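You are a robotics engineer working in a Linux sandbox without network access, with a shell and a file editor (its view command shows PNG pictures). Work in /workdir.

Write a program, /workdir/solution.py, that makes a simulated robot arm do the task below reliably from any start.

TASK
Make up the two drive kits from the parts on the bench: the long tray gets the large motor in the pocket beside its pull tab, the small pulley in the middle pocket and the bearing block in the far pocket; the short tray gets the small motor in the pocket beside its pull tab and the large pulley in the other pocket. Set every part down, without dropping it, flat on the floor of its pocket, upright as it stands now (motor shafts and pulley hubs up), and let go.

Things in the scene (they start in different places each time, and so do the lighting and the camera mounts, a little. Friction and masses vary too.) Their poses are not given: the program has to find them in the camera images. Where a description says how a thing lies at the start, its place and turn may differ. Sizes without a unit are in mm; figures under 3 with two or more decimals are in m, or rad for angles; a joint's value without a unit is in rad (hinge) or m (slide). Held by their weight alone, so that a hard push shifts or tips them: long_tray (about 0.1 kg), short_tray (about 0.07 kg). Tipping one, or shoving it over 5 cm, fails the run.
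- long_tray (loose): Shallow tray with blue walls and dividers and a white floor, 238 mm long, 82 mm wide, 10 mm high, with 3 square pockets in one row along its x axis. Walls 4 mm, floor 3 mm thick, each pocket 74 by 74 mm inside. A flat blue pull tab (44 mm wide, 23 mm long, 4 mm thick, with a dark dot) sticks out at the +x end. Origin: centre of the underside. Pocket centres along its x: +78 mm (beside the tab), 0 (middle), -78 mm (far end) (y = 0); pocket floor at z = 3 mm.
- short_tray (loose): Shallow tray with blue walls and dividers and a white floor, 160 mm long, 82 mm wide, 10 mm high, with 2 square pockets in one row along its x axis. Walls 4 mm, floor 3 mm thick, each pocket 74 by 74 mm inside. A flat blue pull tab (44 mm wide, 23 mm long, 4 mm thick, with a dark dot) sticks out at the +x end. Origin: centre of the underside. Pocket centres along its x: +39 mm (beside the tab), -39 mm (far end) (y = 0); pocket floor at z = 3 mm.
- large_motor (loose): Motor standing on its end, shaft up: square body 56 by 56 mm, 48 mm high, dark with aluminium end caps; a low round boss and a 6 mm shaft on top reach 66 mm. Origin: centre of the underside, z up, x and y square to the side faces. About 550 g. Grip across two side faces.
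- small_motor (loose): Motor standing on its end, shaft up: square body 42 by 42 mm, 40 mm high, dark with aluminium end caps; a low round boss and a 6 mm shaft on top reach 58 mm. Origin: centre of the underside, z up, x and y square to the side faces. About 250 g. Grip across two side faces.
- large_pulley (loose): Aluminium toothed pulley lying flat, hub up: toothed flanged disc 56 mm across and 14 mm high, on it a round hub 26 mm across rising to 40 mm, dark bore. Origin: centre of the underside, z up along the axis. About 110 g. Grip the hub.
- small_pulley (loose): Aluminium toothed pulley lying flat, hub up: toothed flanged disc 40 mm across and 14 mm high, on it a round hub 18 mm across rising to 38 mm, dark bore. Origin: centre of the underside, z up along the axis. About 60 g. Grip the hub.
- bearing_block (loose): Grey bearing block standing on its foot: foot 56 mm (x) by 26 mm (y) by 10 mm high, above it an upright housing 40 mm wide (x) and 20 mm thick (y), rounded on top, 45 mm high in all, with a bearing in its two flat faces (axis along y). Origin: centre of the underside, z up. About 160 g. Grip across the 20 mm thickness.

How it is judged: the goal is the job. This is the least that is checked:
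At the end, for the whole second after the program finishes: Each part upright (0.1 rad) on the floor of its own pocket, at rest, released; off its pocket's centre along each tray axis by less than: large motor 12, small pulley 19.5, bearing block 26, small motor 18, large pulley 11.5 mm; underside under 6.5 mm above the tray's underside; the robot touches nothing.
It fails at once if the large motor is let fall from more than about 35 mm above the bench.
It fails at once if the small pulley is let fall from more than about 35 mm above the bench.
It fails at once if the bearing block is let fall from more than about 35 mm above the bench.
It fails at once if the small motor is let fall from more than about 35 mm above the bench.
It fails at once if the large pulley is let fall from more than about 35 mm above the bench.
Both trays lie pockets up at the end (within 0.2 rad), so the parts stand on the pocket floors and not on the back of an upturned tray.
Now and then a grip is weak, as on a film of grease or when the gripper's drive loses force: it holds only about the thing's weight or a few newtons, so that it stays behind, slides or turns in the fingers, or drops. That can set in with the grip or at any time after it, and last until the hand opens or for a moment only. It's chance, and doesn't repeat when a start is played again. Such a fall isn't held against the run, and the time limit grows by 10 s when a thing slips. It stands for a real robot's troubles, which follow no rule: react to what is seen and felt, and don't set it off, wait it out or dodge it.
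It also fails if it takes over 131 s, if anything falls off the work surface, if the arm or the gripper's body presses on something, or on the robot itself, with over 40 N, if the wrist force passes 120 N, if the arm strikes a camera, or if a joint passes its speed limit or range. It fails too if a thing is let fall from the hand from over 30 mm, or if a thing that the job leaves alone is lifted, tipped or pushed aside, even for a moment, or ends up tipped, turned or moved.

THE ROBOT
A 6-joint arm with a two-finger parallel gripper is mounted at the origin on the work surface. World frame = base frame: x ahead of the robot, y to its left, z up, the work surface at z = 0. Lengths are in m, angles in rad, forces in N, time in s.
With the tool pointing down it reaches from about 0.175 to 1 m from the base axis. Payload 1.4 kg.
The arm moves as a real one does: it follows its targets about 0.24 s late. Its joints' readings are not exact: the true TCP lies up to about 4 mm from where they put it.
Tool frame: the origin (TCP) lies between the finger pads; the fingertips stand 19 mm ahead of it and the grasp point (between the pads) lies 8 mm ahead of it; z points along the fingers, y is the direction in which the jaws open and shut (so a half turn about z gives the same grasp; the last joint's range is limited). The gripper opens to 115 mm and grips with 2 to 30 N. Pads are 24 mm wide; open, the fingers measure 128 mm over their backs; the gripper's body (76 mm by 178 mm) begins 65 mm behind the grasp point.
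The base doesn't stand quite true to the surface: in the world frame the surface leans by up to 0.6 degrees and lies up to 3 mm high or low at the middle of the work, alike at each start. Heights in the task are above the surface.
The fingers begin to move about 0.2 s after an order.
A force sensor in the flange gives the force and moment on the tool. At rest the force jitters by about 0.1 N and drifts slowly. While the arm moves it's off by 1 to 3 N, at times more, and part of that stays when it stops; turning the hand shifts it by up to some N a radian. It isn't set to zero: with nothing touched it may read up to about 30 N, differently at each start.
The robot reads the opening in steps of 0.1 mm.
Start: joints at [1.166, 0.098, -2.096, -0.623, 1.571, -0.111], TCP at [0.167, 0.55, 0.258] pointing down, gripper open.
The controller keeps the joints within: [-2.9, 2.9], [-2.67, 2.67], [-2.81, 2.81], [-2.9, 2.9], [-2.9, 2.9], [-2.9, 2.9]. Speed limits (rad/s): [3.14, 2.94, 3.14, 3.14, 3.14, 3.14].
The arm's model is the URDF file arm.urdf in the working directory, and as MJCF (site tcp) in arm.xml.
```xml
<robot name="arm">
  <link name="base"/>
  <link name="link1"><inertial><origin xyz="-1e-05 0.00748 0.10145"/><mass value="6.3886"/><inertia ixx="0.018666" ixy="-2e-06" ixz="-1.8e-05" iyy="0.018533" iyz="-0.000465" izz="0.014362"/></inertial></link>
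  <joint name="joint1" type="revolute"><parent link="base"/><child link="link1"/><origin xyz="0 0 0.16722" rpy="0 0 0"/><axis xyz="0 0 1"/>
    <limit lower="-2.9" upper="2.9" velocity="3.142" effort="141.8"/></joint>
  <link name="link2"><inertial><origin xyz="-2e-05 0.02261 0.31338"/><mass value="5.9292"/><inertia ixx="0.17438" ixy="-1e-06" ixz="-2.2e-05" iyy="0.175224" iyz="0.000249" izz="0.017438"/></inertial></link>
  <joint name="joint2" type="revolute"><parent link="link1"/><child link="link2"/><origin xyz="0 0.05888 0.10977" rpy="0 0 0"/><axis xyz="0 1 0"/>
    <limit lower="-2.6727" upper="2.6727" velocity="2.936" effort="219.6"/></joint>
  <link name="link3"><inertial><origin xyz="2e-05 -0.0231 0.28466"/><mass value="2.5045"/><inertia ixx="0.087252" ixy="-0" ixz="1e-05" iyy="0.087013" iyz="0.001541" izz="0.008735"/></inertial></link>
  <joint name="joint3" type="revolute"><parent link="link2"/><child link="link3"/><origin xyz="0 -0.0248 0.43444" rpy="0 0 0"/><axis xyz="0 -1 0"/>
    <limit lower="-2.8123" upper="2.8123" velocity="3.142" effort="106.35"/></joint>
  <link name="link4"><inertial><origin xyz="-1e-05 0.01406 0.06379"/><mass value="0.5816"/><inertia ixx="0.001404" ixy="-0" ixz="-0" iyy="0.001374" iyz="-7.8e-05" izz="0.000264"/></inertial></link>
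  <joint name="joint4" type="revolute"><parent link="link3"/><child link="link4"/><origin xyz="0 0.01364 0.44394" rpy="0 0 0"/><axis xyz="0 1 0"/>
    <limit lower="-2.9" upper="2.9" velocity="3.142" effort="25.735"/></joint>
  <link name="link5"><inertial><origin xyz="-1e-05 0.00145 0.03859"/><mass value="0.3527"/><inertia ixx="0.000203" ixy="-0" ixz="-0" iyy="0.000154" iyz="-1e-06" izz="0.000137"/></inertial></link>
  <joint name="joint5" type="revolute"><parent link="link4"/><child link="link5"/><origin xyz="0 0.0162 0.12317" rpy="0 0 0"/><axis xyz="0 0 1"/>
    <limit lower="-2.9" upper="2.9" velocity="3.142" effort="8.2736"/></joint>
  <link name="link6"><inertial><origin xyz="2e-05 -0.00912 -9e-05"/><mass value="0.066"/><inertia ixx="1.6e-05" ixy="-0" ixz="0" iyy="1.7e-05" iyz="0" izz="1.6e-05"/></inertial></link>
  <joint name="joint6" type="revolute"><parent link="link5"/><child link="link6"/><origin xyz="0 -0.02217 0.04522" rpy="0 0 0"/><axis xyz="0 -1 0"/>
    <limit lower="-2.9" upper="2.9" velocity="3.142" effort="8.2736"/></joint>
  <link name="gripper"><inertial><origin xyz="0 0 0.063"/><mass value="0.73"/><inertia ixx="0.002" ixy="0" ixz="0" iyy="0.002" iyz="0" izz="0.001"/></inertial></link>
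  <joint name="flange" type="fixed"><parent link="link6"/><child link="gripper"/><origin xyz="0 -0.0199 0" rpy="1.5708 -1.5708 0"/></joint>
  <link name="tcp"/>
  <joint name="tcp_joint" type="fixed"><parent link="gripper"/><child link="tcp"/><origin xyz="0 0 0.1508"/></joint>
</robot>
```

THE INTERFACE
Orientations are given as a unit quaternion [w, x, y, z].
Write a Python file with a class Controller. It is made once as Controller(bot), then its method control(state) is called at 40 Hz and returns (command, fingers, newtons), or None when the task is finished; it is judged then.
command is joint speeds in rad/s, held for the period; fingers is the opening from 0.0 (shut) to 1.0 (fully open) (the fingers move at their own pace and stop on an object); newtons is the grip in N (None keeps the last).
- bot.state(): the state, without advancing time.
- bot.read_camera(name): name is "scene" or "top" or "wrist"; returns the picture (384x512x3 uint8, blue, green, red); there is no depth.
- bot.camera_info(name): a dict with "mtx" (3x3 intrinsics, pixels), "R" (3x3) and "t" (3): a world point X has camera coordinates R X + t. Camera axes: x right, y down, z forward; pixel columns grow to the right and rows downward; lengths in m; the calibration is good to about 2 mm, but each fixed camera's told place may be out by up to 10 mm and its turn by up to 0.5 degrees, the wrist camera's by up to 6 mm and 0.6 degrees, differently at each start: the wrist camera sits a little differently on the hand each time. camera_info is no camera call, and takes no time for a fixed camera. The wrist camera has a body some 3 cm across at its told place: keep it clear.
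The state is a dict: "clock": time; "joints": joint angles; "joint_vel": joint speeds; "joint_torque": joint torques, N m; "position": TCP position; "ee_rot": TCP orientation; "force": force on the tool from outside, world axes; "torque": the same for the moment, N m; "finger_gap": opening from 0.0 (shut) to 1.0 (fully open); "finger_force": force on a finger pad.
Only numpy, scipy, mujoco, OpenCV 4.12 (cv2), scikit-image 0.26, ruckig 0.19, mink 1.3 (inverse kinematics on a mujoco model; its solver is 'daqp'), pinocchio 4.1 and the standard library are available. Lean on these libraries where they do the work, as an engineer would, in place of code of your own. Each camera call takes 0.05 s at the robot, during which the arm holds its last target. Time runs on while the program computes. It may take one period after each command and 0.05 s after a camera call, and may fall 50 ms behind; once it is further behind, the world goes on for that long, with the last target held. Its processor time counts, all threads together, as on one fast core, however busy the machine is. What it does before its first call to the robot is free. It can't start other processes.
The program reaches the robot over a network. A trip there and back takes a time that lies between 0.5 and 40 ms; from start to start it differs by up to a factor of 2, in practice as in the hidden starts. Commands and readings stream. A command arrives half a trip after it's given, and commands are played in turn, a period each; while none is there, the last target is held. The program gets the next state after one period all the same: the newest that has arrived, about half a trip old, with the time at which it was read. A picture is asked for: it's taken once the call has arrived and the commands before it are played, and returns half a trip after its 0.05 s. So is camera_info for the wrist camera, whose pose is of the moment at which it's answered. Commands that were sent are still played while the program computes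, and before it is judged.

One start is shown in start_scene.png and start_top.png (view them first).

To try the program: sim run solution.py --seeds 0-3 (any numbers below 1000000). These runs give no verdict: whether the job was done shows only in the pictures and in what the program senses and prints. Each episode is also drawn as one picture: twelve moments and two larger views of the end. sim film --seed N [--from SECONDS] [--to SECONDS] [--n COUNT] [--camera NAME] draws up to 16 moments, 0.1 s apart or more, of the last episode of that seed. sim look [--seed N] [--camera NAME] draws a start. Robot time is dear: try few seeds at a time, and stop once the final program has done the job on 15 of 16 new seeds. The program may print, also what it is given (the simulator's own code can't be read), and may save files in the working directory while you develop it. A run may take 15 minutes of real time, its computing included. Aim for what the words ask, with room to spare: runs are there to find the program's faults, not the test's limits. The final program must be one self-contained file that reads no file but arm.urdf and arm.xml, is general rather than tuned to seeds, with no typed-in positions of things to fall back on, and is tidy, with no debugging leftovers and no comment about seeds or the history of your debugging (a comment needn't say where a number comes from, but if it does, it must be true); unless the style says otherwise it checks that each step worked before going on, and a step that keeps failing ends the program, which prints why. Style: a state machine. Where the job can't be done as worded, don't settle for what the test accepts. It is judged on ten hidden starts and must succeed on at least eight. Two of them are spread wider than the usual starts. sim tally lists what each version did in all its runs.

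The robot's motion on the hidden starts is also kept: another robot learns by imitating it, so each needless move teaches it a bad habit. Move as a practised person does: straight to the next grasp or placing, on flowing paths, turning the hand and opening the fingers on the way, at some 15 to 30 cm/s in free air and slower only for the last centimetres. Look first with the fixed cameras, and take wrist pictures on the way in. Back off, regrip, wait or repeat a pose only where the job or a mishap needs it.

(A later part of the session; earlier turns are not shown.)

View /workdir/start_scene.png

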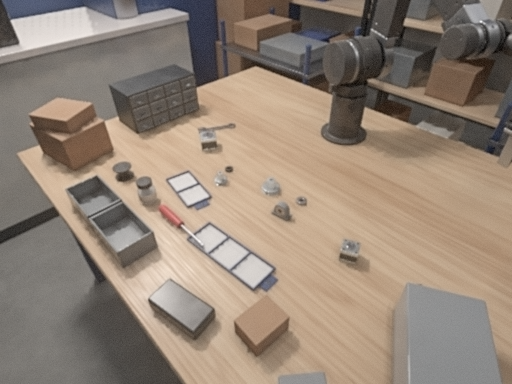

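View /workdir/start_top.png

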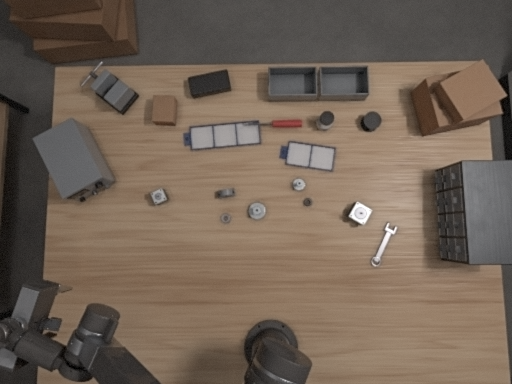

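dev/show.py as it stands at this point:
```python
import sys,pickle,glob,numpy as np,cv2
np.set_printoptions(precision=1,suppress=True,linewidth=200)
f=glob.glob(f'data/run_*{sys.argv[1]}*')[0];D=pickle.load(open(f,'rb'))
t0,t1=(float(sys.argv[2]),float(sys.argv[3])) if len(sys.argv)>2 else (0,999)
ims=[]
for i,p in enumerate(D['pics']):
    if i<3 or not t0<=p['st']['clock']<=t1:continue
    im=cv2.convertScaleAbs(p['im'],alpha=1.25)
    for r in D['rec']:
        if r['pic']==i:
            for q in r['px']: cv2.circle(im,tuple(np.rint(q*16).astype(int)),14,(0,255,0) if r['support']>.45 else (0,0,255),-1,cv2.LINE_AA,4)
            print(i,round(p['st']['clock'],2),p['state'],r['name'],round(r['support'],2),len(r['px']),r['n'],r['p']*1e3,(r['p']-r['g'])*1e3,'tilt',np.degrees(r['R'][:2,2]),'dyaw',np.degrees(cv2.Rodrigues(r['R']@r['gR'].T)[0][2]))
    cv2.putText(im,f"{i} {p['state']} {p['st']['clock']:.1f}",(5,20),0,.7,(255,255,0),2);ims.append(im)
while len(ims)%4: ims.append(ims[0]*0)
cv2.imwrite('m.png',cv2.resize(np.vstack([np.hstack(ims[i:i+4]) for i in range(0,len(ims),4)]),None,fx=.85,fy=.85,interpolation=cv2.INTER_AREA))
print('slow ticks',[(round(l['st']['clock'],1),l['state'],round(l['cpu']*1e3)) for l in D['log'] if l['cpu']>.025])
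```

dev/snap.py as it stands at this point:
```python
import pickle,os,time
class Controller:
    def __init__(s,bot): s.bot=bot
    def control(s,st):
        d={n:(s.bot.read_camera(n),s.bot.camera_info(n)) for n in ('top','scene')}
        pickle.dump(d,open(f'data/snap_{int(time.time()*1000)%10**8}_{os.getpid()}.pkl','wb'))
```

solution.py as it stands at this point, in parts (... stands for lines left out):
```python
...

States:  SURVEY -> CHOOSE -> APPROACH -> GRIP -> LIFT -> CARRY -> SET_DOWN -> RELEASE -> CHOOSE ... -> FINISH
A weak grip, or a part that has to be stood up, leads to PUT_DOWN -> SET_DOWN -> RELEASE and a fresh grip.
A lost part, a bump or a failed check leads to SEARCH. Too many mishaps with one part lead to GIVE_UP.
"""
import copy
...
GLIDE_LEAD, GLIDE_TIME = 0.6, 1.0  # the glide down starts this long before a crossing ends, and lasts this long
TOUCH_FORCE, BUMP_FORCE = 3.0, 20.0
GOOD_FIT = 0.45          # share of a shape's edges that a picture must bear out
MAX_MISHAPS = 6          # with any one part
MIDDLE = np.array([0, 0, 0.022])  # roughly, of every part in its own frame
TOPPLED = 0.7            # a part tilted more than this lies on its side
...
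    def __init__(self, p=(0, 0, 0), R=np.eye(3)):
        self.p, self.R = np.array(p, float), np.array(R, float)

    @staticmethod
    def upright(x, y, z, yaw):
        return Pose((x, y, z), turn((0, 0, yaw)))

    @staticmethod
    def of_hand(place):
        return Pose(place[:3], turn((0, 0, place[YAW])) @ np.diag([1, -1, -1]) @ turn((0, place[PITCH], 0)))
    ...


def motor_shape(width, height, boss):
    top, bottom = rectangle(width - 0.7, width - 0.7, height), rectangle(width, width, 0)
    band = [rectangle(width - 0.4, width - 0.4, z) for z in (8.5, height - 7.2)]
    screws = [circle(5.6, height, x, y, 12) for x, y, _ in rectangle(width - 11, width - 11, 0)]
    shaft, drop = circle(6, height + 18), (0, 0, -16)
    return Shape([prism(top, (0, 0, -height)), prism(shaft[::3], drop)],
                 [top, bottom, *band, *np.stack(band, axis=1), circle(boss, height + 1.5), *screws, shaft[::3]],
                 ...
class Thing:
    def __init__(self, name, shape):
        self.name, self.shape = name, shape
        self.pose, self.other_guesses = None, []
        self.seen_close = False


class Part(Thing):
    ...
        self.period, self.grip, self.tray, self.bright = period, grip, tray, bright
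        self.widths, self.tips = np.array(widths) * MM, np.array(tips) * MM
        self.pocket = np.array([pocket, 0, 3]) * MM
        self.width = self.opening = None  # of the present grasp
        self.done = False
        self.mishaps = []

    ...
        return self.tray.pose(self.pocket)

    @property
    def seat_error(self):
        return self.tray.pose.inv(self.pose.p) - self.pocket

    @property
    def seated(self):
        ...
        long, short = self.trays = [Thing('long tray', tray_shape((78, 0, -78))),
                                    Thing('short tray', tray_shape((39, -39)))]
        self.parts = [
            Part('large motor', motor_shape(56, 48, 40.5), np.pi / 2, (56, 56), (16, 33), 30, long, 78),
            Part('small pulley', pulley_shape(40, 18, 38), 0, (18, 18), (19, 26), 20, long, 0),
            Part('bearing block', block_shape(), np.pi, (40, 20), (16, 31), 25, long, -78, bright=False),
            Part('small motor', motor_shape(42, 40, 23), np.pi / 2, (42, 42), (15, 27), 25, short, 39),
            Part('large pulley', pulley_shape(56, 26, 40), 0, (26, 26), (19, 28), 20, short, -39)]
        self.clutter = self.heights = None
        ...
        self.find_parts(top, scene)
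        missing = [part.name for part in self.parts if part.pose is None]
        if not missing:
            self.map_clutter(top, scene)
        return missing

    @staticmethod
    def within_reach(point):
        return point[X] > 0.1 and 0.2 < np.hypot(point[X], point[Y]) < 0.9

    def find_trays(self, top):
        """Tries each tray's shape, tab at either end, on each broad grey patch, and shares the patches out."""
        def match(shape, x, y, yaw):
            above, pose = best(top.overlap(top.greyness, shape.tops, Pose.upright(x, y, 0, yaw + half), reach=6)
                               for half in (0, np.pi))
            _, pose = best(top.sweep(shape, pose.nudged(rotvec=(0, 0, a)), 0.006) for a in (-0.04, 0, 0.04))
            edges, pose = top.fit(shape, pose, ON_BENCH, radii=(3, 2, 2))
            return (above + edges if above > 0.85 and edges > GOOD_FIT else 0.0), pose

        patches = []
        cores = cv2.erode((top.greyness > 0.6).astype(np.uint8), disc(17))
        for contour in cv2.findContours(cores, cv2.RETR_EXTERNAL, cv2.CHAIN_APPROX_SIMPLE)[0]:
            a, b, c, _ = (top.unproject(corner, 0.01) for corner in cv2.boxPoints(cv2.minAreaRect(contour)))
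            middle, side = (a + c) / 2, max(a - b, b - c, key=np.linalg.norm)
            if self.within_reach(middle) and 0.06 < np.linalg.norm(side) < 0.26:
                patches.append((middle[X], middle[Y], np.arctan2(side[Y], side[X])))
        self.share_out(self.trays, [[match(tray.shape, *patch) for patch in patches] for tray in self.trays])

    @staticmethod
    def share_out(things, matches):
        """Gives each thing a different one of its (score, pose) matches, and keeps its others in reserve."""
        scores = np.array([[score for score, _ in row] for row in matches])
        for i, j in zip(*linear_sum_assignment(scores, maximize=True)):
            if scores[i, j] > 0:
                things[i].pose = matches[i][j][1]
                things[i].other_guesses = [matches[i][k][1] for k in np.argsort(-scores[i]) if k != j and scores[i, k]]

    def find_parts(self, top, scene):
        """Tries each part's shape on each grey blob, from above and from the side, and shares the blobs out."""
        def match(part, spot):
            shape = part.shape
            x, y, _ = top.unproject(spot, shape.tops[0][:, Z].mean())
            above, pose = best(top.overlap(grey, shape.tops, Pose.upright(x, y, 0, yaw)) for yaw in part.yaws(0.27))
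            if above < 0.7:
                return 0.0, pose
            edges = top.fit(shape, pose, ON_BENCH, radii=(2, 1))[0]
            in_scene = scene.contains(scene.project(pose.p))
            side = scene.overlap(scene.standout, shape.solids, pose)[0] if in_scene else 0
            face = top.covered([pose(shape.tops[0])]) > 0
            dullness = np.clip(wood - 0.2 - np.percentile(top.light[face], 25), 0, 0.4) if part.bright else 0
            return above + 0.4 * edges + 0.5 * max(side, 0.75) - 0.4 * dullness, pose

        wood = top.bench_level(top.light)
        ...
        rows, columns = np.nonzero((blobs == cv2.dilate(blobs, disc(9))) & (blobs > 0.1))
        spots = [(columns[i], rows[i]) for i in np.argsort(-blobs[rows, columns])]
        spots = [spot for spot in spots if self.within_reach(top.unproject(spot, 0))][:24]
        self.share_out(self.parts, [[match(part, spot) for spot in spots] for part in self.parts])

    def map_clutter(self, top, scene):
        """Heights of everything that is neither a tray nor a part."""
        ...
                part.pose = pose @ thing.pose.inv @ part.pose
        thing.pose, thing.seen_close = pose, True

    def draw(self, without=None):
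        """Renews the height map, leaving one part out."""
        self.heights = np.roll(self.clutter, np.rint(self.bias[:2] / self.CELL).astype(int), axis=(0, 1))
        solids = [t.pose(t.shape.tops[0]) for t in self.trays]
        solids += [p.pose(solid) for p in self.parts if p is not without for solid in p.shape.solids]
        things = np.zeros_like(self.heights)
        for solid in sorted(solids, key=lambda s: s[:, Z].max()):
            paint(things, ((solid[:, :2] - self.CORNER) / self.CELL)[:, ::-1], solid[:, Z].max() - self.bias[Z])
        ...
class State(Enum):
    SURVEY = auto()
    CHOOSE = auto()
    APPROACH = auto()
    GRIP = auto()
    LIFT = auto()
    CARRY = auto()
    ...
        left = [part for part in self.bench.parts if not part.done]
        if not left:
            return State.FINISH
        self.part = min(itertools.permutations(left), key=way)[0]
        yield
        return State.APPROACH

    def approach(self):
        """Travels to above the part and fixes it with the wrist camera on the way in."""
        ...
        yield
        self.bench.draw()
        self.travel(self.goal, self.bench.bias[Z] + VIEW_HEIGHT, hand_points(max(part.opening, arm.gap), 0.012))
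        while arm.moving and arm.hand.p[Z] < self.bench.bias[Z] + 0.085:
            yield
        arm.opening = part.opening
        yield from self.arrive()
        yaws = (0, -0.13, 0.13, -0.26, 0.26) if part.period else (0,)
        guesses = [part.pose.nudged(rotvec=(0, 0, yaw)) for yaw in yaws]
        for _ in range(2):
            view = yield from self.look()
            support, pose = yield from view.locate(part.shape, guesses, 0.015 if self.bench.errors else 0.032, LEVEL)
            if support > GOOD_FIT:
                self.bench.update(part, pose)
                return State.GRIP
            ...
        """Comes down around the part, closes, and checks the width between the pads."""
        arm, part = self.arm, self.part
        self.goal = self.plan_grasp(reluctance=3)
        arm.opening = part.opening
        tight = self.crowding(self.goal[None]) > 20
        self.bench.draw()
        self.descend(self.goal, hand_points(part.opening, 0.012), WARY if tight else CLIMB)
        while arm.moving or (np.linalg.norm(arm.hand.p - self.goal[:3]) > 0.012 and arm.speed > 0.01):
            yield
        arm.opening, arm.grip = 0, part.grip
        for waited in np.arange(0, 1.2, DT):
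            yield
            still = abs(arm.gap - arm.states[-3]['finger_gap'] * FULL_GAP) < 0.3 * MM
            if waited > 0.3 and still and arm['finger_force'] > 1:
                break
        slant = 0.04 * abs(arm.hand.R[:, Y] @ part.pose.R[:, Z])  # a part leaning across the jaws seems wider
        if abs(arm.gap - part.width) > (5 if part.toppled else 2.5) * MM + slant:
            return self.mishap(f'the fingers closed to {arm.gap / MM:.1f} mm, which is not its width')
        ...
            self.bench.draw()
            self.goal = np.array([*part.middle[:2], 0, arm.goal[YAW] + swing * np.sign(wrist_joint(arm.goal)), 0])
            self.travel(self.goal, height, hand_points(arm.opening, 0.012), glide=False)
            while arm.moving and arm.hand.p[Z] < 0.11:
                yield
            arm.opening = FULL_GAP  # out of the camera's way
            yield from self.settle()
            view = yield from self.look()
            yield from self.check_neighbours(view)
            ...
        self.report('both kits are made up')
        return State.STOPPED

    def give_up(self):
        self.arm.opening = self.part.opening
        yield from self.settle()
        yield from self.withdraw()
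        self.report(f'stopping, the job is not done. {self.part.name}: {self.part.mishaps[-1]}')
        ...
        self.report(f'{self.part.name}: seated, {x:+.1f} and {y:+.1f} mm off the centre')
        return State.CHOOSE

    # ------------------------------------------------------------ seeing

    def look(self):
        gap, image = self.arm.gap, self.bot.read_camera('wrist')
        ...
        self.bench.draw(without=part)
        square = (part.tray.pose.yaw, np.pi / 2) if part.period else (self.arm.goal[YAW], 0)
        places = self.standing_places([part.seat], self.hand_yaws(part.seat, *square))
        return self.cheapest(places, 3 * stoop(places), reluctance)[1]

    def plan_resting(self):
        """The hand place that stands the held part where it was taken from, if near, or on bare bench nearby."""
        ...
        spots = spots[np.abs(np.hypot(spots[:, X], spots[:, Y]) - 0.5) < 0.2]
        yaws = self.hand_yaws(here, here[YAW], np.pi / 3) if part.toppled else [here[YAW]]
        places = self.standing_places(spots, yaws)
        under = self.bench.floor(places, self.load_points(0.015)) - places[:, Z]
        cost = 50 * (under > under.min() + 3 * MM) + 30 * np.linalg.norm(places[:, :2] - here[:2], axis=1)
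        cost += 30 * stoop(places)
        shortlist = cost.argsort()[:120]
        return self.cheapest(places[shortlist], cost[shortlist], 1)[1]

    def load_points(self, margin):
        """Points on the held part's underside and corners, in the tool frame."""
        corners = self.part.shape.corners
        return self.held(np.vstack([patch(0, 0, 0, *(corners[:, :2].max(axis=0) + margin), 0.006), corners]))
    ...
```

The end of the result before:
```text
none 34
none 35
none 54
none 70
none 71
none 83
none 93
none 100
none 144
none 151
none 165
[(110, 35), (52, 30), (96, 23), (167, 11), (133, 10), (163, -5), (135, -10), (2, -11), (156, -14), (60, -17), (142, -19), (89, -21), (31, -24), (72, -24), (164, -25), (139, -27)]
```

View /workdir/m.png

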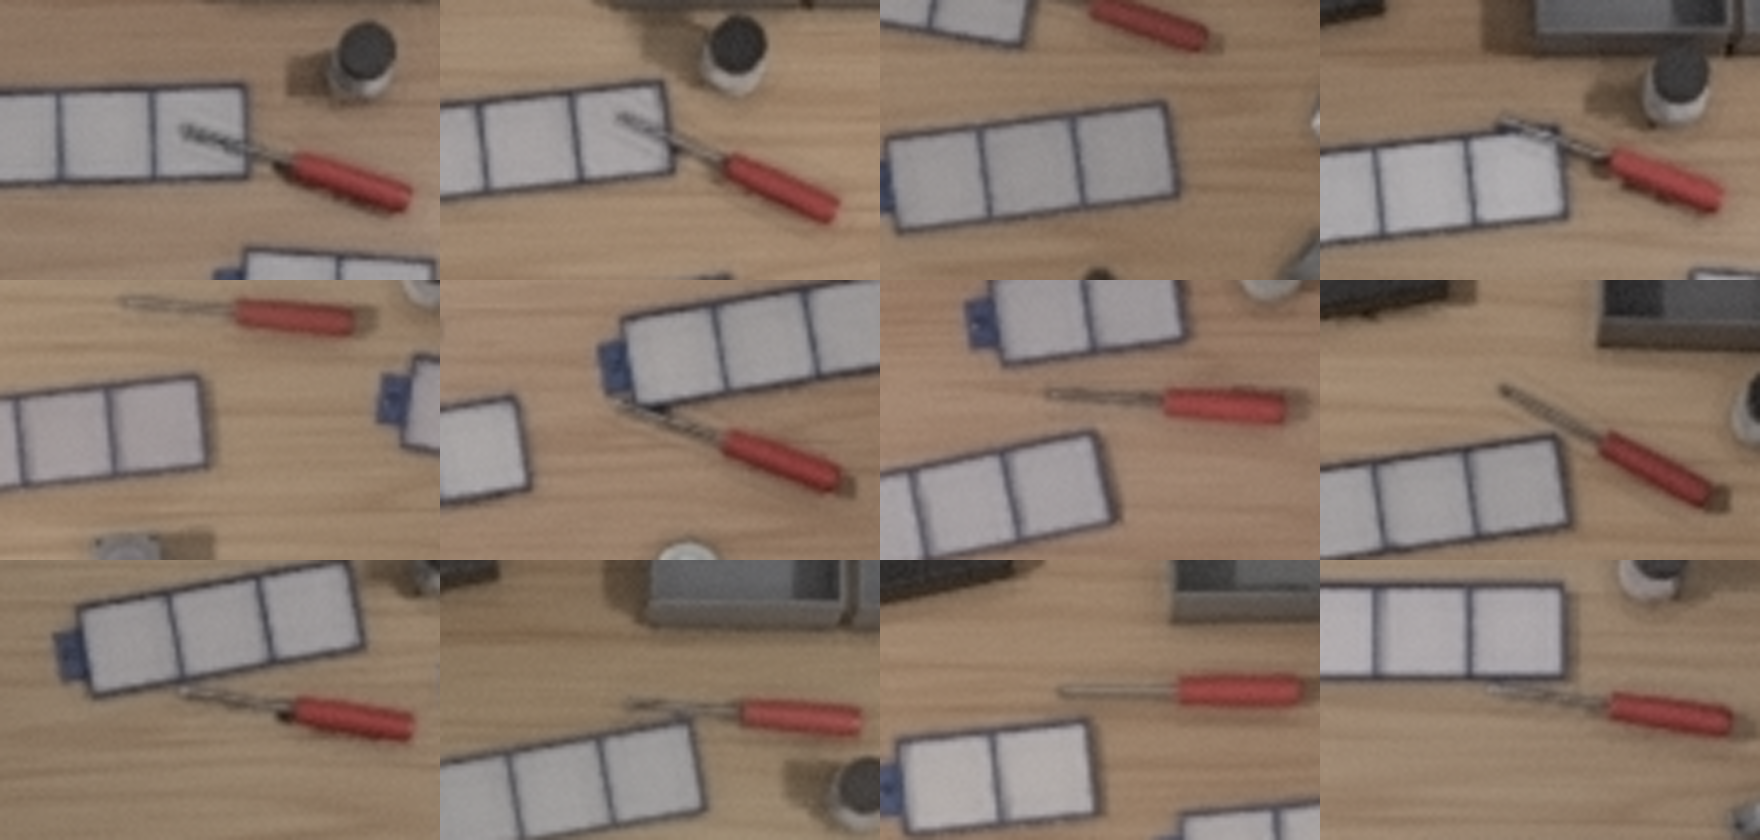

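```bash
cd /workdir && cp pics/look_225.png looks/top_168.png && cat > dev/t18.py <<'E'
import sys;sys.path.insert(0,'.')
from solution import *
import pickle,glob
d=pickle.load(open(sorted(glob.glob('data/snap*'))[0],'rb'));R=[]
views=[(i,View(cv2.imread(f'looks/top_{i}.png'),d['top'][1]['mtx'],Pose(d['top'][1]['t'],d['top'][1]['R']).inv)) for i in range(169)]
for f in sorted(glob.glob('data/snap*')):
    e=pickle.load(open(f,'rb'))['top'];views.append((f[10:18],View(e[0],e[1]['mtx'],Pose(e[1]['t'],e[1]['R']).inv)))
for i,top in views:
    B=Bench();B.find_trays(top)
    if any(t.pose is None for t in B.trays): print('no tray',i);continue
    for p in B.parts:
        g=np.arange(-36,37,2)*MM
        P=np.stack(np.meshgrid(g,g,[.007]),-1).reshape(37,37,3)+p.pocket
        im=cv2.remap(top.light,top.project(p.tray.pose(P)).astype(np.float32),None,cv2.INTER_LINEAR)
        inner=im[3:-3,3:-3]
        bh=cv2.morphologyEx(inner,cv2.MORPH_BLACKHAT,disc(9),borderType=cv2.BORDER_REPLICATE)
        R.append((np.sort(bh.ravel())[-8],i,p.name,im,np.pad(bh,3)))
R.sort(key=lambda r:-r[0]);print([(r[1],r[2],round(float(r[0]),2)) for r in R[:16]],np.median([r[0] for r in R]))
T=[np.vstack([cv2.resize(np.clip(x,0,255).astype(np.uint8),None,fx=5,fy=5) for x in(np.exp(r[3])*1.1,r[4]*600)]) for r in R[:16]]
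cv2.imwrite('m.png',np.vstack([np.hstack(T[:8]),np.hstack(T[8:])]))
E
OMP_NUM_THREADS=1 python dev/t18.py; cp m.png ma.png; OMP_NUM_THREADS=1 python dev/show.py 19188542 27 33 | cut -c1-200;
```

View /workdir/ma.png

View /workdir/m.png

```text
[(139, 'bearing block', 0.51), (31, 'large pulley', 0.49), (153, 'bearing block', 0.48), (84, 'bearing block', 0.47), (27, 'bearing block', 0.4), (130, 'bearing block', 0.4), (110, 'bearing block', 0.39), (1, 'bearing block', 0.38), (36, 'bearing block', 0.38), (168, 'large pulley', 0.37), (27, 'large motor', 0.37), ('19235890', 'large pulley', 0.37), (139, 'small pulley', 0.36), (103, 'large motor', 0.35), (153, 'small pulley', 0.33), (55, 'large pulley', 0.32)] 0.064790726
19 27.85 APPROACH small motor 0.64 194 5 [422.2 204.3  -7. ] [-2.1 -2.  -2.4] tilt [ 0.1 -0. ] dyaw [-6.9]
20 29.76 LIFT small motor 0.7 191 1 [-1.1  0.4 35.7] [-0.5  0.4 -0.4] tilt [ 0.2 -0.2] dyaw [0.4]
21 30.59 CARRY small motor 0.64 191 1 [-0.8  0.3 35.4] [ 0.3 -0.1 -0.3] tilt [ 0.  -0.3] dyaw [-0.1]
21 30.59 CARRY short tray 0.61 173 4 [550.7 230.9  -2.8] [-1.  -1.3  1.6] tilt [0.1 0.1] dyaw [-0.2]
22 32.25 RELEASE short tray 0.68 116 4 [551.3 232.2  -4. ] [ 0.6  1.3 -1.2] tilt [0.2 0.1] dyaw [0.1]
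22 32.25 RELEASE small motor 0.64 192 1 [559.6 270.4  -4.7] [ 0.7  0.3 -0.6] tilt [0.1 0. ] dyaw [0.3]
slow ticks [(0.0, 'SURVEY', 947), (6.8, 'CARRY', 29), (8.1, 'RELEASE', 31), (13.9, 'CARRY', 27), (15.3, 'RELEASE', 27), (16.8, 'APPROACH', 26), (19.6, 'CARRY', 30), (21.2, 'RELEASE', 28), (27.9, 'APPR
```

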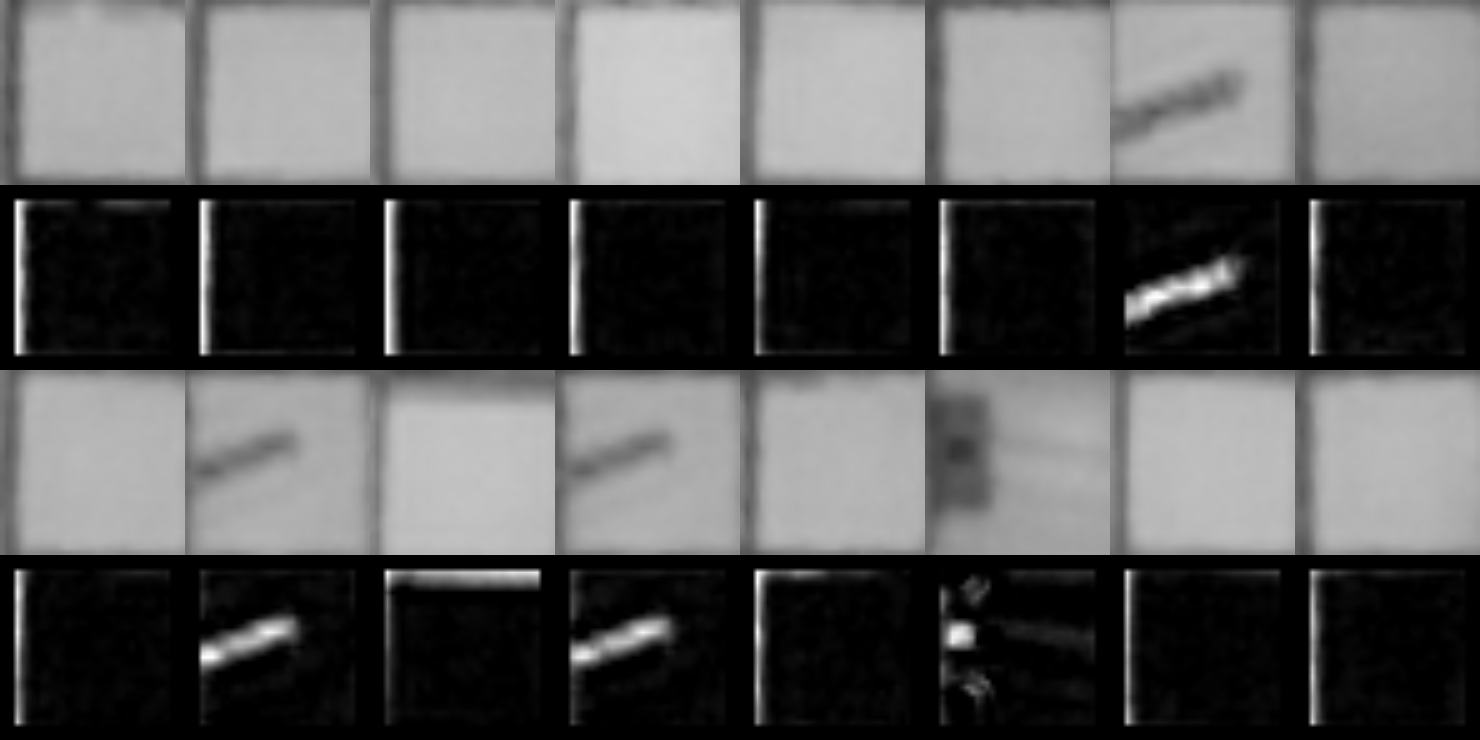

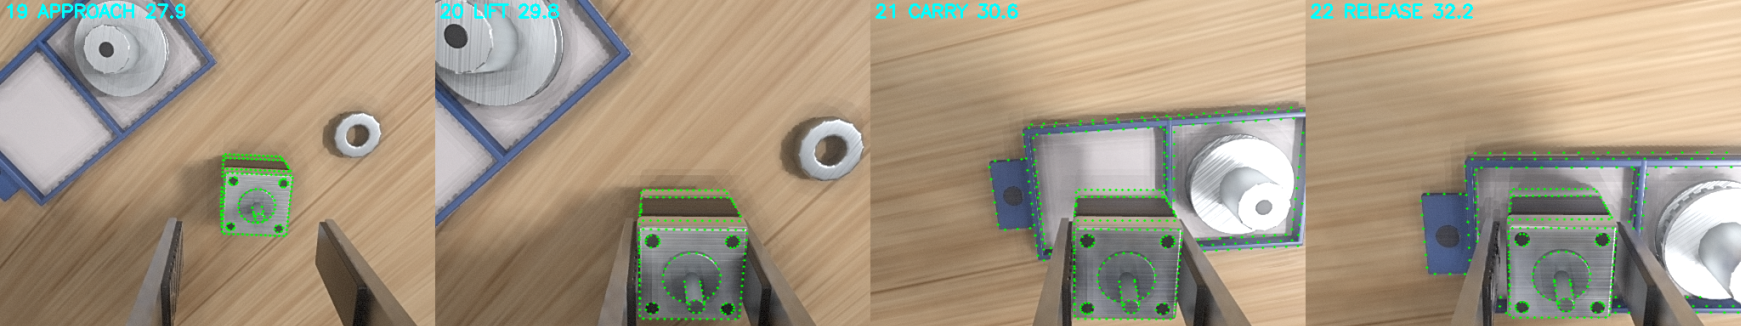

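```bash
cd /workdir && cat > dev/t19.py <<'E'
import sys;sys.path.insert(0,'.')
from solution import *
import pickle,glob,collections
np.set_printoptions(precision=1,suppress=True,linewidth=200)
E=collections.defaultdict(list);A=collections.defaultdict(list)
for f in sorted(glob.glob('data/run_1[6-9]*')):
  D=pickle.load(open(f,'rb'));R=D['rec']
  for a,b in zip(R,R[1:]):
    if a['pic']==b['pic'] and D['pics'][a['pic']]['state']=='RELEASE' and 'tray' in a['name'] and b['support']>.45: E[b['name']].append((b['p'][2]-a['p'][2])*1e3-3)
  for r in R:
    if D['pics'][r['pic']]['state']=='APPROACH' and r['support']>.45: A[r['name']].append((r['p']-r['g'])[2]*1e3)
for k in E:print(k,np.array(E[k]),'\n   approach dz',np.mean(A[k]).round(1),np.std(A[k]).round(1))
d=pickle.load(open(sorted(glob.glob('data/snap*'))[0],'rb'))
im=cv2.imread('looks/top_153.png');top=View(im,d['top'][1]['mtx'],Pose(d['top'][1]['t'],d['top'][1]['R']).inv)
so=Bench.share_out
def share(t,m): print([[round(x[0],2) for x in r] for r in m]);so(t,m)
Bench.share_out=staticmethod(share)
B=Bench();B.find_trays(top);big=cv2.resize(im,None,fx=4,fy=4,interpolation=cv2.INTER_CUBIC)
for t,c in zip(B.trays,((0,255,0),(0,0,255))):
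    for q in top.edges(t.shape,t.pose)[1]: cv2.circle(big,tuple((q*4+1.5).astype(int)),2,c,-1)
cv2.imwrite('m.png',big[300:950,500:1650])
E
OMP_NUM_THREADS=1 python dev/t19.py; sim run dev/snap.py --seeds 153,110,52,167 >/dev/null; ls -t data | head -4
```

View /workdir/m.png

```text
large motor [-1.3 -2.4 -1.7 -1.9 -1.9 -2.6 -1.5 -2.4 -0.1 -1.2 -1.8 -1.3 -2.  -3.2 -2.1 -2.6 -2.9] 
   approach dz -4.3 1.7
small motor [-3.7 -3.6 -2.5 -2.8 -2.5 -4.  -3.5 -2.4 -4.  -4.1 -4.2 -3.4 -2.1 -2.3 -3.1 -2.3 -3.8 -0.6 -2.5 -2.2 -3.7] 
   approach dz -3.1 2.6
large pulley [-3.2  0.5 -1.   1.4 -1.3  1.2  1.3  0.5  1.   1.1 -1.3  1.6 -0.1  1.1 -0.6 -0.2  2.4  0.5] 
   approach dz 0.9 1.3
small pulley [-1.  -0.2  2.8 -0.1  0.6  2.1  1.8  1.   1.5  1.5  1.   0.8  2.6  0.1  1.8 -1.3  1.5  3.   2. ] 
   approach dz -0.5 1.4
bearing block [-1.6 -0.1 -0.1  0.  -0.2  1.4  0.6  0.2  5.7 -0.   0.3  4.2  1.6 -0.  -0.2  0.8  0.1] 
   approach dz -0.7 1.0
[[0.0, 1.75, 0.0, 0.0, 1.37], [0.0, 1.74, 1.76, 1.46, 1.5]]
snap_19438051_30030.pkl
snap_19437688_30027.pkl
snap_19436962_30029.pkl
snap_19436721_30026.pkl
```

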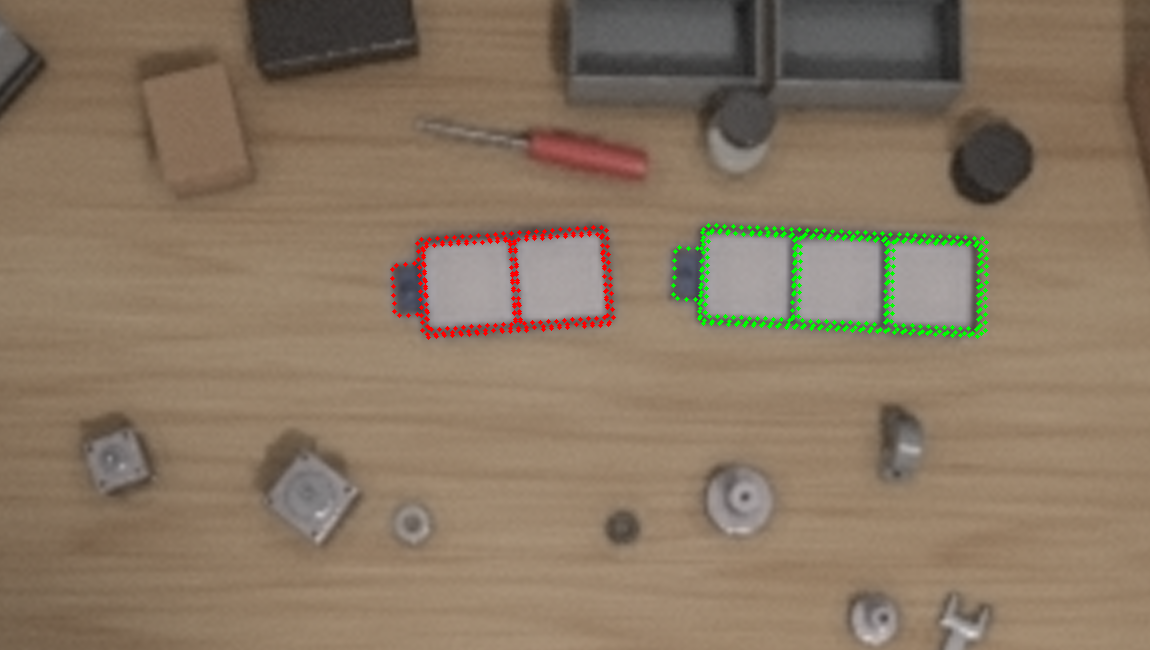

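```bash
cd /workdir && sed -i 's/top_153/top_103/' dev/t19.py && OMP_NUM_THREADS=1 python dev/t19.py | tail -1; cat > dev/t20.py <<'E'
import sys;sys.path.insert(0,'.')
from solution import *
import pickle,glob,collections
np.set_printoptions(precision=1,suppress=True,linewidth=200)
def shape(width,height,P):
    top, bottom = rectangle(width - P['top'], width - P['top'], height), rectangle(width-P['bot'], width-P['bot'], 0)
    band = [rectangle(width - P['band'], width - P['band'], z) for z in (P['z0'], height - P['z1'])]
    screws = [circle(P['sd'], height+P['sh'], x, y, 12) for x, y, _ in rectangle(width - P['so'], width - P['so'], 0)]
    shaft, drop = circle(6, height + 18), (0, 0, -16)
    return Shape([prism(top, (0, 0, -height)), prism(shaft[::3], drop)],[top, bottom, *band, *np.stack(band, axis=1), circle(P['boss'], height + P['bh']), *screws, shaft[::3]],[top], rulings_of(shaft, (0, 0, height + 18), drop))
S=collections.defaultdict(list)
for f in sorted(glob.glob('data/run_1[6-9]*')):
  D=pickle.load(open(f,'rb'));R=D['rec'];K=D['info']['wrist']['mtx']
  for a,b in zip(R,R[1:]):
    p=D['pics'][a['pic']]
    if a['pic']==b['pic'] and p['state']=='RELEASE' and 'tray' in a['name'] and b['support']>.45 and 'motor' in b['name']:
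        H=Pose(*p['hand']);V=View(p['im'],K,Pose(*b['cam']),[(s,H@Pose((0,k*p['st']['finger_gap']*.115/2,0))) for k,s in FINGERS.items()])
        P=Pose(b['p'],b['R']);z=a['p'][2]+.003;c=P((0,0,.04));ray=V.pose.p-c
        S[b['name']].append((V,P.nudged(ray*(z-P.p[2])/ray[2])))
def cost(sh,L):
    out=[]
    for V,P in L:
        _,Q=V.fit(sh,P,ON_BENCH,radii=(3,2,2));pt,px,n=V.edges(sh,Q);g,s=V.nearest_edges(px,n,3);out.append(np.mean(s*np.exp(-g**2/2)))
    return np.mean(out)
for name,w,h,boss in(('small motor',42,40,23),('large motor',56,48,40.5)):
    P=dict(top=.7,bot=0,band=.4,z0=8.5,z1=7.2,sd=5.6,so=11,boss=boss,bh=1.5,sh=0);L=S[name];cur=cost(shape(w,h,P),L);c0=cur
    for step in(.8,.4):
      for k in ('so','top','boss','sd','band','z1','z0','bot'):
        for sg in(1,-1):
            while True:
                Q=dict(P);Q[k]+=sg*step;c=cost(shape(w,h,Q),L)
                if c>cur+3e-4:P,cur=Q,c
                else:break
    sh=shape(w,h,P);print(name,round(c0,3),round(cur,3),{k:round(v,1) for k,v in P.items()},np.array([(V.fit(sh,Q,LEVEL)[1].p[2]-Q.p[2])*1e3 for V,Q in L]))
E
OMP_NUM_THREADS=1 python dev/t20.py
```

View /workdir/m.png

```text
[[0.0, 1.74, 1.56], [0.0, 1.68, 1.44]]
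small motor 0.433 0.591 {'top': 1.9, 'bot': 1.6, 'band': 2.0, 'z0': 8.9, 'z1': 8.0, 'sd': 5.6, 'so': 11.8, 'boss': 22.6, 'bh': 1.5, 'sh': 0} [-0.2 -0.1  0.5  0.5  0.1 -0.5  0.   1.  -0.1 -0.4 -0.5  0.1  1.1  1.   0.4  0.6  0.3  0.9  0.6  1.  -0.3]
large motor 0.419 0.549 {'top': 1.5, 'bot': 0.8, 'band': 1.2, 'z0': 9.7, 'z1': 6.8, 'sd': 5.6, 'so': 11.4, 'boss': 38.9, 'bh': 1.5, 'sh': 0} [ 0.3 -0.5  0.4  0.2  0.2 -0.4  0.4 -0.3  1.2  0.6  0.2  0.5 -0.  -1.6 -0.  -0.4  0.1]
```

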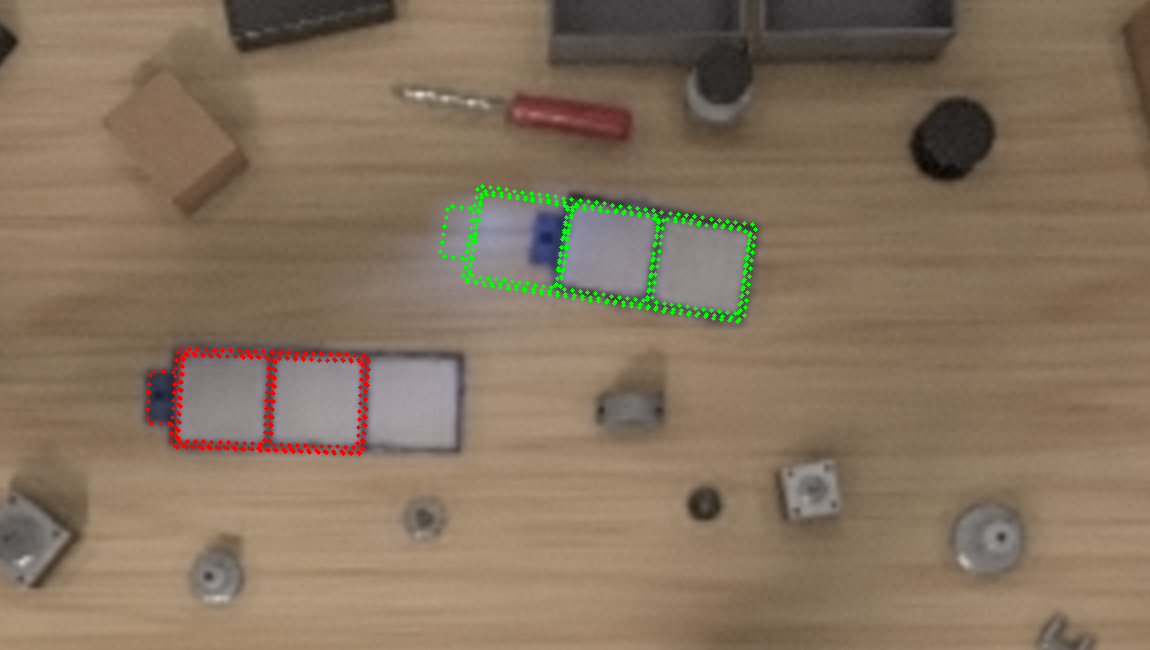

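```bash
cd /workdir && cp solution.py dev/v3.py && python - <<'E'
s=open('solution.py').read()
def rep(a,b):
    global s
    assert s.count(a)==1,(s.count(a),a)
    s=s.replace(a,b)
# motor model
rep("""    top, bottom = rectangle(width - 0.7, width - 0.7, height), rectangle(width, width, 0)
    band = [rectangle(width - 0.4, width - 0.4, z) for z in (8.5, height - 7.2)]
    screws = [circle(5.6, height, x, y, 12) for x, y, _ in rectangle(width - 11, width - 11, 0)]
""","""    top, bottom = rectangle(width - 1.7, width - 1.7, height), rectangle(width - 1.2, width - 1.2, 0)
    band = [rectangle(width - 1.6, width - 1.6, z) for z in (9.3, height - 7.4)]
    screws = [circle(5.6, height, x, y, 12) for x, y, _ in rectangle(width - 11.6, width - 11.6, 0)]
""")
rep("motor_shape(56, 48, 40.5)","motor_shape(56, 48, 39)");rep("motor_shape(42, 40, 23)","motor_shape(42, 40, 22.6)")
# trays
i=s.index("    def find_trays(self");j=s.index("    @staticmethod\n    def share_out")
s=s[:i]+'''    def find_trays(self, top):
        """Tries each tray's shape, tab at either end, on each broad grey patch; failing that, everywhere.

        The long tray is found first and then masked, as the short one's shape fits a part of it too.
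        """
        def match(middle, yaws, reach):
            _, pose = best(view.sweep(tray.shape, Pose.upright(*middle[:2], 0, yaw), reach) for yaw in yaws)
            ends = [view.fit(tray.shape, pose.nudged(rotvec=(0, 0, half)), ON_BENCH, radii=(3, 2, 2))
                    for half in (0, np.pi)]
            return best((edges + top.overlap(top.greyness, tray.shape.tops, pose, 1)[0], pose) for edges, pose in ends)

        patches, view = [], top
        cores = cv2.erode((top.greyness > 0.6).astype(np.uint8), disc(17))
        for contour in cv2.findContours(cores, cv2.RETR_EXTERNAL, cv2.CHAIN_APPROX_SIMPLE)[0]:
            a, b, c, _ = (top.unproject(corner, 0.01) for corner in cv2.boxPoints(cv2.minAreaRect(contour)))
            middle, side = (a + c) / 2, max(a - b, b - c, key=np.linalg.norm)
            if self.within_reach(middle) and 0.06 < np.linalg.norm(side) < 0.26:
                patches.append((middle, np.arctan2(side[Y], side[X]) + np.array([-0.07, 0, 0.07]), 0.04))
        everywhere = top.unproject(top.SIZE / 2, 0), np.arange(0, np.pi, 0.07), 0.4
        for tray in self.trays:
            score, pose = best([(0.0, None), *(match(*place) for place in patches)])
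            if score < 1.62:
                score, pose = best([(score, pose), match(*everywhere)])
            if score > 1.35:
                tray.pose, view = pose, top.keeping(top.covered(map(pose, tray.shape.tops)) == 0)

    def find_overhangs(self, top):
        """Notes thin dark things, such as a tool's shaft, that reach over the pockets' white floors."""
        spots = patch(0, 0, 0.010, 0.032, 0.032, 0.002)
        side = round(np.sqrt(len(spots)))
        for part in self.parts:
            pixels = top.project(part.tray.pose(spots + part.pocket)).astype(np.float32).reshape(side, side, 2)
            floor = cv2.remap(top.light, pixels, None, cv2.INTER_LINEAR)
            for axis in (0, 1):  # takes out the walls and their shadows
                floor -= np.percentile(floor, 92, axis=axis, keepdims=True)
            dark = cv2.morphologyEx(floor, cv2.MORPH_BLACKHAT, disc(9)) > 0.17
            if dark[4:-4, 4:-4].sum() > 5:
                part.overhang = spots[dark.ravel()] + part.pocket + (0, 0, 0.005)
                part.tips[0] += 5 * MM  # keeps the fingers above it

'''+s[j:]
i=s.index("    @staticmethod\n    def share_out");j=s.index("    def find_parts")
s=s[:i]+s[j:]
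rep("""        self.share_out(self.parts, [[match(part, spot) for spot in spots] for part in self.parts])
""","""        self.share_out([[match(part, spot) for spot in spots] for part in self.parts])

    def share_out(self, matches):
        \"\"\"Gives each part a different one of its (score, pose) matches, and keeps its others in reserve.\"\"\"
        scores = np.array([[score for score, _ in row] for row in matches])
        for i, j in zip(*linear_sum_assignment(scores, maximize=True)):
            if scores[i, j] > 0:
                part, others = self.parts[i], [k for k in np.argsort(-scores[i]) if k != j and scores[i, k]]
                part.pose, part.other_guesses = matches[i][j][1], [matches[i][k][1] for k in others]
""")
rep("""        self.pose, self.other_guesses = None, []
        self.seen_close = False
""","""        self.pose, self.seen_close = None, False
""")
rep("""        self.width = self.opening = None  # of the present grasp
""","""        self.width, self.opening = self.widths[Y], FULL_GAP  # of the present grasp
        self.other_guesses = []
        self.overhang = np.empty((0, 3))  # points on whatever reaches over its pocket, in its tray's frame
""")
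rep("""            self.map_clutter(top, scene)
""","""            self.find_overhangs(top)
            self.map_clutter(top, scene)
""")
rep("""    @property
    def seat_error(self):
""","""    @property
    def pull(self):
        \"\"\"How far its tray has to be pulled, tab first, for it to go in clear of what overhangs its pocket.\"\"\"
        half = self.shape.corners[:, :2].max(axis=0) + 4 * MM
        x, y, _ = (self.overhang - self.pocket).T
        return min(np.max(x[np.abs(y) < across] + along, initial=0) for along, across in (half, half[::-1]))

    @property
    def seat_error(self):
""")
rep("""    def draw(self, without=None):
        \"\"\"Renews the height map, leaving one part out.\"\"\"
""","""    def draw(self, without=None):
        \"\"\"Renews the height map, leaving out one part, or one tray with its load.\"\"\"
""")
rep("""        solids = [t.pose(t.shape.tops[0]) for t in self.trays]
        solids += [p.pose(solid) for p in self.parts if p is not without for solid in p.shape.solids]
""","""        solids = [t.pose(t.shape.tops[0]) for t in self.trays if t is not without]
        solids += [p.tray.pose(p.overhang) for p in self.parts if len(p.overhang)]
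        solids += [p.pose(solid) for p in self.parts for solid in p.shape.solids
                   if p is not without and not (p.done and p.tray is without)]
""")
rep("    APPROACH = auto()\n","    MAKE_ROOM = auto()\n    APPROACH = auto()\n")
rep("A lost part, a bump or a failed check leads to SEARCH.","If something overhangs a pocket, MAKE_ROOM pulls the tray out from under it first.\nA lost part, a bump or a failed check leads to SEARCH.")
rep("""        if self.state in (State.APPROACH, State.GRIP) and self.arm.plan[0, Z] < self.arm.hand.p[Z] \\
                and len(self.arm.states) > 12 and self.arm.force()[Z] - self.arm.force(4, 12)[Z] > BUMP_FORCE:
            self.arm.hold_here()
            return self.mishap('the hand bumped into something on the way to it')
""","""        if self.state in (State.MAKE_ROOM, State.APPROACH, State.GRIP) and self.arm.plan[0, Z] < self.arm.hand.p[Z] \\
                and len(self.arm.states) > 12 and self.arm.force()[Z] - self.arm.force(4, 12)[Z] > BUMP_FORCE:
            self.arm.hold_here()
            remedy = State.GIVE_UP if self.state is State.MAKE_ROOM else State.SEARCH
            return self.mishap('the hand bumped into something on the way down', remedy)
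""")
rep("""        self.part = min(itertools.permutations(left), key=way)[0]
        yield
        return State.APPROACH
""","""        self.part = min(itertools.permutations([part for part in left if not part.pull] or left), key=way)[0]
        yield
        return State.MAKE_ROOM if self.part.pull > 2 * MM else State.APPROACH

    def make_room(self):
        \"\"\"Holds the part's tray across its width, and pulls it out from under what overhangs the pocket.\"\"\"
        def hold():
            yaws = self.hand_yaws(tray.pose.p, tray.pose.yaw, np.pi)
            return np.array([*tray.pose(grasp), yaws[np.abs(yaws - arm.goal[YAW]).argmin()], 0])

        arm, part, tray = self.arm, self.part, self.part.tray
        (end, side, _), tab = tray.shape.tops[0][0], tray.shape.tops[1][0, X]
        grasp, opening = np.array([end - 0.04, 0, 4 * MM + FINGERTIP]), 2 * (side + FINGER_ROOM)
        way = patch((grasp[X] + tab + part.pull) / 2, 0, 0, (tab + part.pull - grasp[X]) / 2 + 3 * MM, side, 0.004)
        points, self.goal = hand_points(opening, 0.003), hold()
        self.bench.draw(without=tray)
        swept = np.vstack([points, Pose.of_hand(self.goal).inv(tray.pose(way + (0, 0, 4 * MM)))])
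        if part.pull > MAX_PULL or self.bench.floor(self.goal, swept) > self.goal[Z] + 4 * MM:
            return self.mishap('something lies over its pocket, and the tray cannot be pulled clear', State.GIVE_UP)
        self.report(f'{part.name}: something lies over its pocket; pulling the {tray.name} {part.pull / MM:.0f} mm')
        self.bench.draw()
        self.travel(self.goal, self.bench.bias[Z] + VIEW_HEIGHT, points)
        yield from self.open_on_the_way(opening)
        yield from self.arrive()
        if not (yield from self.see_tray((yield from self.look()), tray, [], reach=0.035)):
            return self.mishap(f'the {tray.name} is not where it was expected', State.GIVE_UP)
        self.goal = hold()
        self.descend(self.goal, points)
        yield from self.settle()
        yield from self.close(10)
        if abs(arm.gap - 2 * side) > 3 * MM:
            return self.mishap(f'the fingers missed the {tray.name}', State.GIVE_UP)
        before, shift = tray.pose, tray.pose.R[:, X] * (1, 1, 0) * (part.pull + MM)
        arm.add(stroke([*shift, 0, 0], 0.06))
        yield from self.settle()
        self.bench.update(tray, before.nudged(shift))
        yield from self.let_go(opening)
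        view = yield from self.look()
        arm.add(rise(self.bench.bias[Z] + VIEW_HEIGHT - arm.goal[Z]))
        yield from self.see_tray(view, tray, [])
        part.overhang = (tray.pose.inv @ before)(part.overhang)
        if part.pull > 2 * MM:
            return self.mishap(f'the {tray.name} did not come clear', State.GIVE_UP)
        return State.APPROACH
""")
rep("""        while arm.moving and arm.hand.p[Z] < self.bench.bias[Z] + 0.085:
            yield
        arm.opening = part.opening
        yield from self.arrive()
""","""        yield from self.open_on_the_way(part.opening)
        yield from self.arrive()
""")
rep("""            while arm.moving and arm.hand.p[Z] < 0.11:
                yield
            arm.opening = FULL_GAP  # out of the camera's way
""","""            yield from self.open_on_the_way(FULL_GAP)  # out of the camera's way
""")
rep("""        arm.opening, arm.grip = 0, part.grip
        for waited in np.arange(0, 1.2, DT):
            yield
            still = abs(arm.gap - arm.states[-3]['finger_gap'] * FULL_GAP) < 0.3 * MM
            if waited > 0.3 and still and arm['finger_force'] > 1:
                break
""","""        yield from self.close(part.grip)
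""")
rep("""        arm.opening = part.opening
        for _ in range(round(1.0 / DT)):
            yield
            if arm.gap > part.width + 8 * MM:
                break
        else:
            return self.mishap('the fingers do not open', State.GIVE_UP)
""","""        if not (yield from self.let_go(part.opening)):
            return self.mishap('the fingers do not open', State.GIVE_UP)
""")
rep("""    def give_up(self):
        self.arm.opening = self.part.opening
""","""    def give_up(self):
        self.arm.opening = max(self.part.opening, self.arm.gap)
""")
rep("""    # ------------------------------------------------------------ seeing
""","""    # ------------------------------------------------------------ the fingers

    def open_on_the_way(self, opening):
        \"\"\"Sets the opening once the fingers have risen clear of the parts.\"\"\"
        while self.arm.moving and self.arm.hand.p[Z] < self.bench.bias[Z] + 0.085:
            yield
        self.arm.opening = opening

    def close(self, newtons):
        \"\"\"Closes the fingers, and waits until they have stopped on something.\"\"\"
        arm = self.arm
        arm.opening, arm.grip = 0, newtons
        for waited in np.arange(0, 1.2, DT):
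            yield
            still = abs(arm.gap - arm.states[-3]['finger_gap'] * FULL_GAP) < 0.3 * MM
            if waited > 0.3 and still and arm['finger_force'] > 1:
                return

    def let_go(self, opening):
        \"\"\"Opens the fingers; returns whether they have come free of what they held.\"\"\"
        free, self.arm.opening = min(self.arm.gap + 8 * MM, opening - MM), opening
        for _ in range(round(1.0 / DT)):
            yield
            if self.arm.gap > free:
                return True
        return False

    # ------------------------------------------------------------ seeing
""")
rep("""        return self.cheapest(places, 3 * stoop(places), reluctance)[1]
""","""        return self.cheapest(places, 3 * stoop(places) + 500 * self.uneven(places, 0.002), reluctance)[1]
""")
rep("""        under = self.bench.floor(places, self.load_points(0.015)) - places[:, Z]
        cost = 50 * (under > under.min() + 3 * MM) + 30 * np.linalg.norm(places[:, :2] - here[:2], axis=1)
        cost += 30 * stoop(places)
""","""        cost = 50 * self.uneven(places, 0.015) + 30 * (np.linalg.norm(places[:, :2] - here[:2], axis=1) + stoop(places))
""")
rep("""    def load_points(self, margin):
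""","""    def uneven(self, places, margin):
        \"\"\"At which of the hand places something stands higher under the held part than at the best of them.\"\"\"
        under = self.bench.floor(places, self.load_points(margin)) - places[:, Z]
        return under > under.min() + 3 * MM

    def load_points(self, margin):
""")
rep("MAX_MISHAPS = 6 ","MAX_PULL = 0.045         # a tray may not be moved by more than 0.05\nMAX_MISHAPS = 6 ")
open('solution.py','w').write(s)
E
cat > dev/t21.py <<'E'
import sys;sys.path.insert(0,'.');sys.path.insert(0,'dev')
from solution import *
import pickle,glob,v3,time
d=pickle.load(open(sorted(glob.glob('data/snap*'))[0],'rb'))
L=[(i,cv2.imread(f'looks/top_{i}.png'),d['top'][1]) for i in range(169)]
for f in sorted(glob.glob('data/snap*')):
    e=pickle.load(open(f,'rb'))['top'];L.append((f[10:18],e[0],e[1]))
T=[[],[]];fb=0
for i,im,c in L:
    top=View(im,c['mtx'],Pose(c['t'],c['R']).inv);top.greyness
    B=Bench();t=time.process_time();B.find_trays(top);T[0].append(time.process_time()-t)
    O=v3.Bench();t=time.process_time();O.find_trays(top);T[1].append(time.process_time()-t)
    if T[0][-1]>.35:print(i,'fallback',round(T[0][-1],2))
    for a,b in zip(B.trays,O.trays):
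        if a.pose is None or np.linalg.norm(a.pose.p-b.pose.p)>.004 or abs(wrap(a.pose.yaw-b.pose.yaw))>.04: print(i,a.name,'differs',a.pose and (a.pose.p-b.pose.p).round(3),a.pose and round(a.pose.yaw,2))
    if len(sys.argv)>1:
        F=Bench();F.within_reach=lambda p:False;F.find_trays(top)
        for a,b in zip(F.trays,B.trays):
            if a.pose is None or np.linalg.norm(a.pose.p-b.pose.p)>.005 or abs(wrap(a.pose.yaw-b.pose.yaw))>.04: print(i,a.name,'fallback alone differs',a.pose and (a.pose.p-b.pose.p).round(3))
    B.find_overhangs(top)
    for p in B.parts:
        if len(p.overhang): print(i,p.name,len(p.overhang),'pull',round(p.pull*1e3))
print(np.median(T,1))
E
OMP_NUM_THREADS=1 python dev/t21.py 1; awk 'length>120{print FNR": "length}' solution.py
```

```text
1 long tray differs [-0.001  0.004 -0.   ] 1.7
14 short tray fallback alone differs [ 0.002 -0.001 -0.   ]
25 long tray differs [-0.     0.004 -0.   ] 1.66
27 long tray differs [-0.     0.004 -0.   ] 1.57
27 long tray fallback alone differs [-0.003 -0.004  0.   ]
36 long tray differs [ 0.001  0.005 -0.   ] 1.48
38 short tray fallback alone differs [ 0.002  0.    -0.   ]
39 long tray differs [ 0.    -0.004  0.   ] 1.69
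45 short tray fallback alone differs [ 0.005  0.001 -0.   ]
52 bearing block 51 pull 18
56 long tray differs [ 0.002  0.004 -0.   ] 1.69
85 short tray differs [-0.003  0.003 -0.   ] 1.73
96 large pulley 81 pull 37
103 fallback 0.55
103 long tray differs [-0.13   0.244  0.   ] 1.57
103 short tray differs [ 0.126 -0.32  -0.   ] 1.39
110 bearing block 117 pull 27
130 long tray differs [ 0.     0.005 -0.   ] 1.43
139 long tray differs [-0.001  0.005 -0.   ] 1.7
156 long tray differs [ 0.002 -0.003  0.   ] 1.78
161 short tray differs [-0.004  0.001 -0.   ] 1.69
161 short tray fallback alone differs [ 0.004  0.001 -0.   ]
168 large pulley 86 pull 39
14925790 long tray differs [-0.     0.004 -0.   ] 1.59
18615838 short tray differs [-0.004  0.002 -0.   ] 1.66
19235890 large pulley 86 pull 39
19436721 long tray differs [-0.     0.005 -0.   ] 1.53
19437688 bearing block 120 pull 29
19438051 bearing block 52 pull 20
[0.10350832 0.07154364]
```

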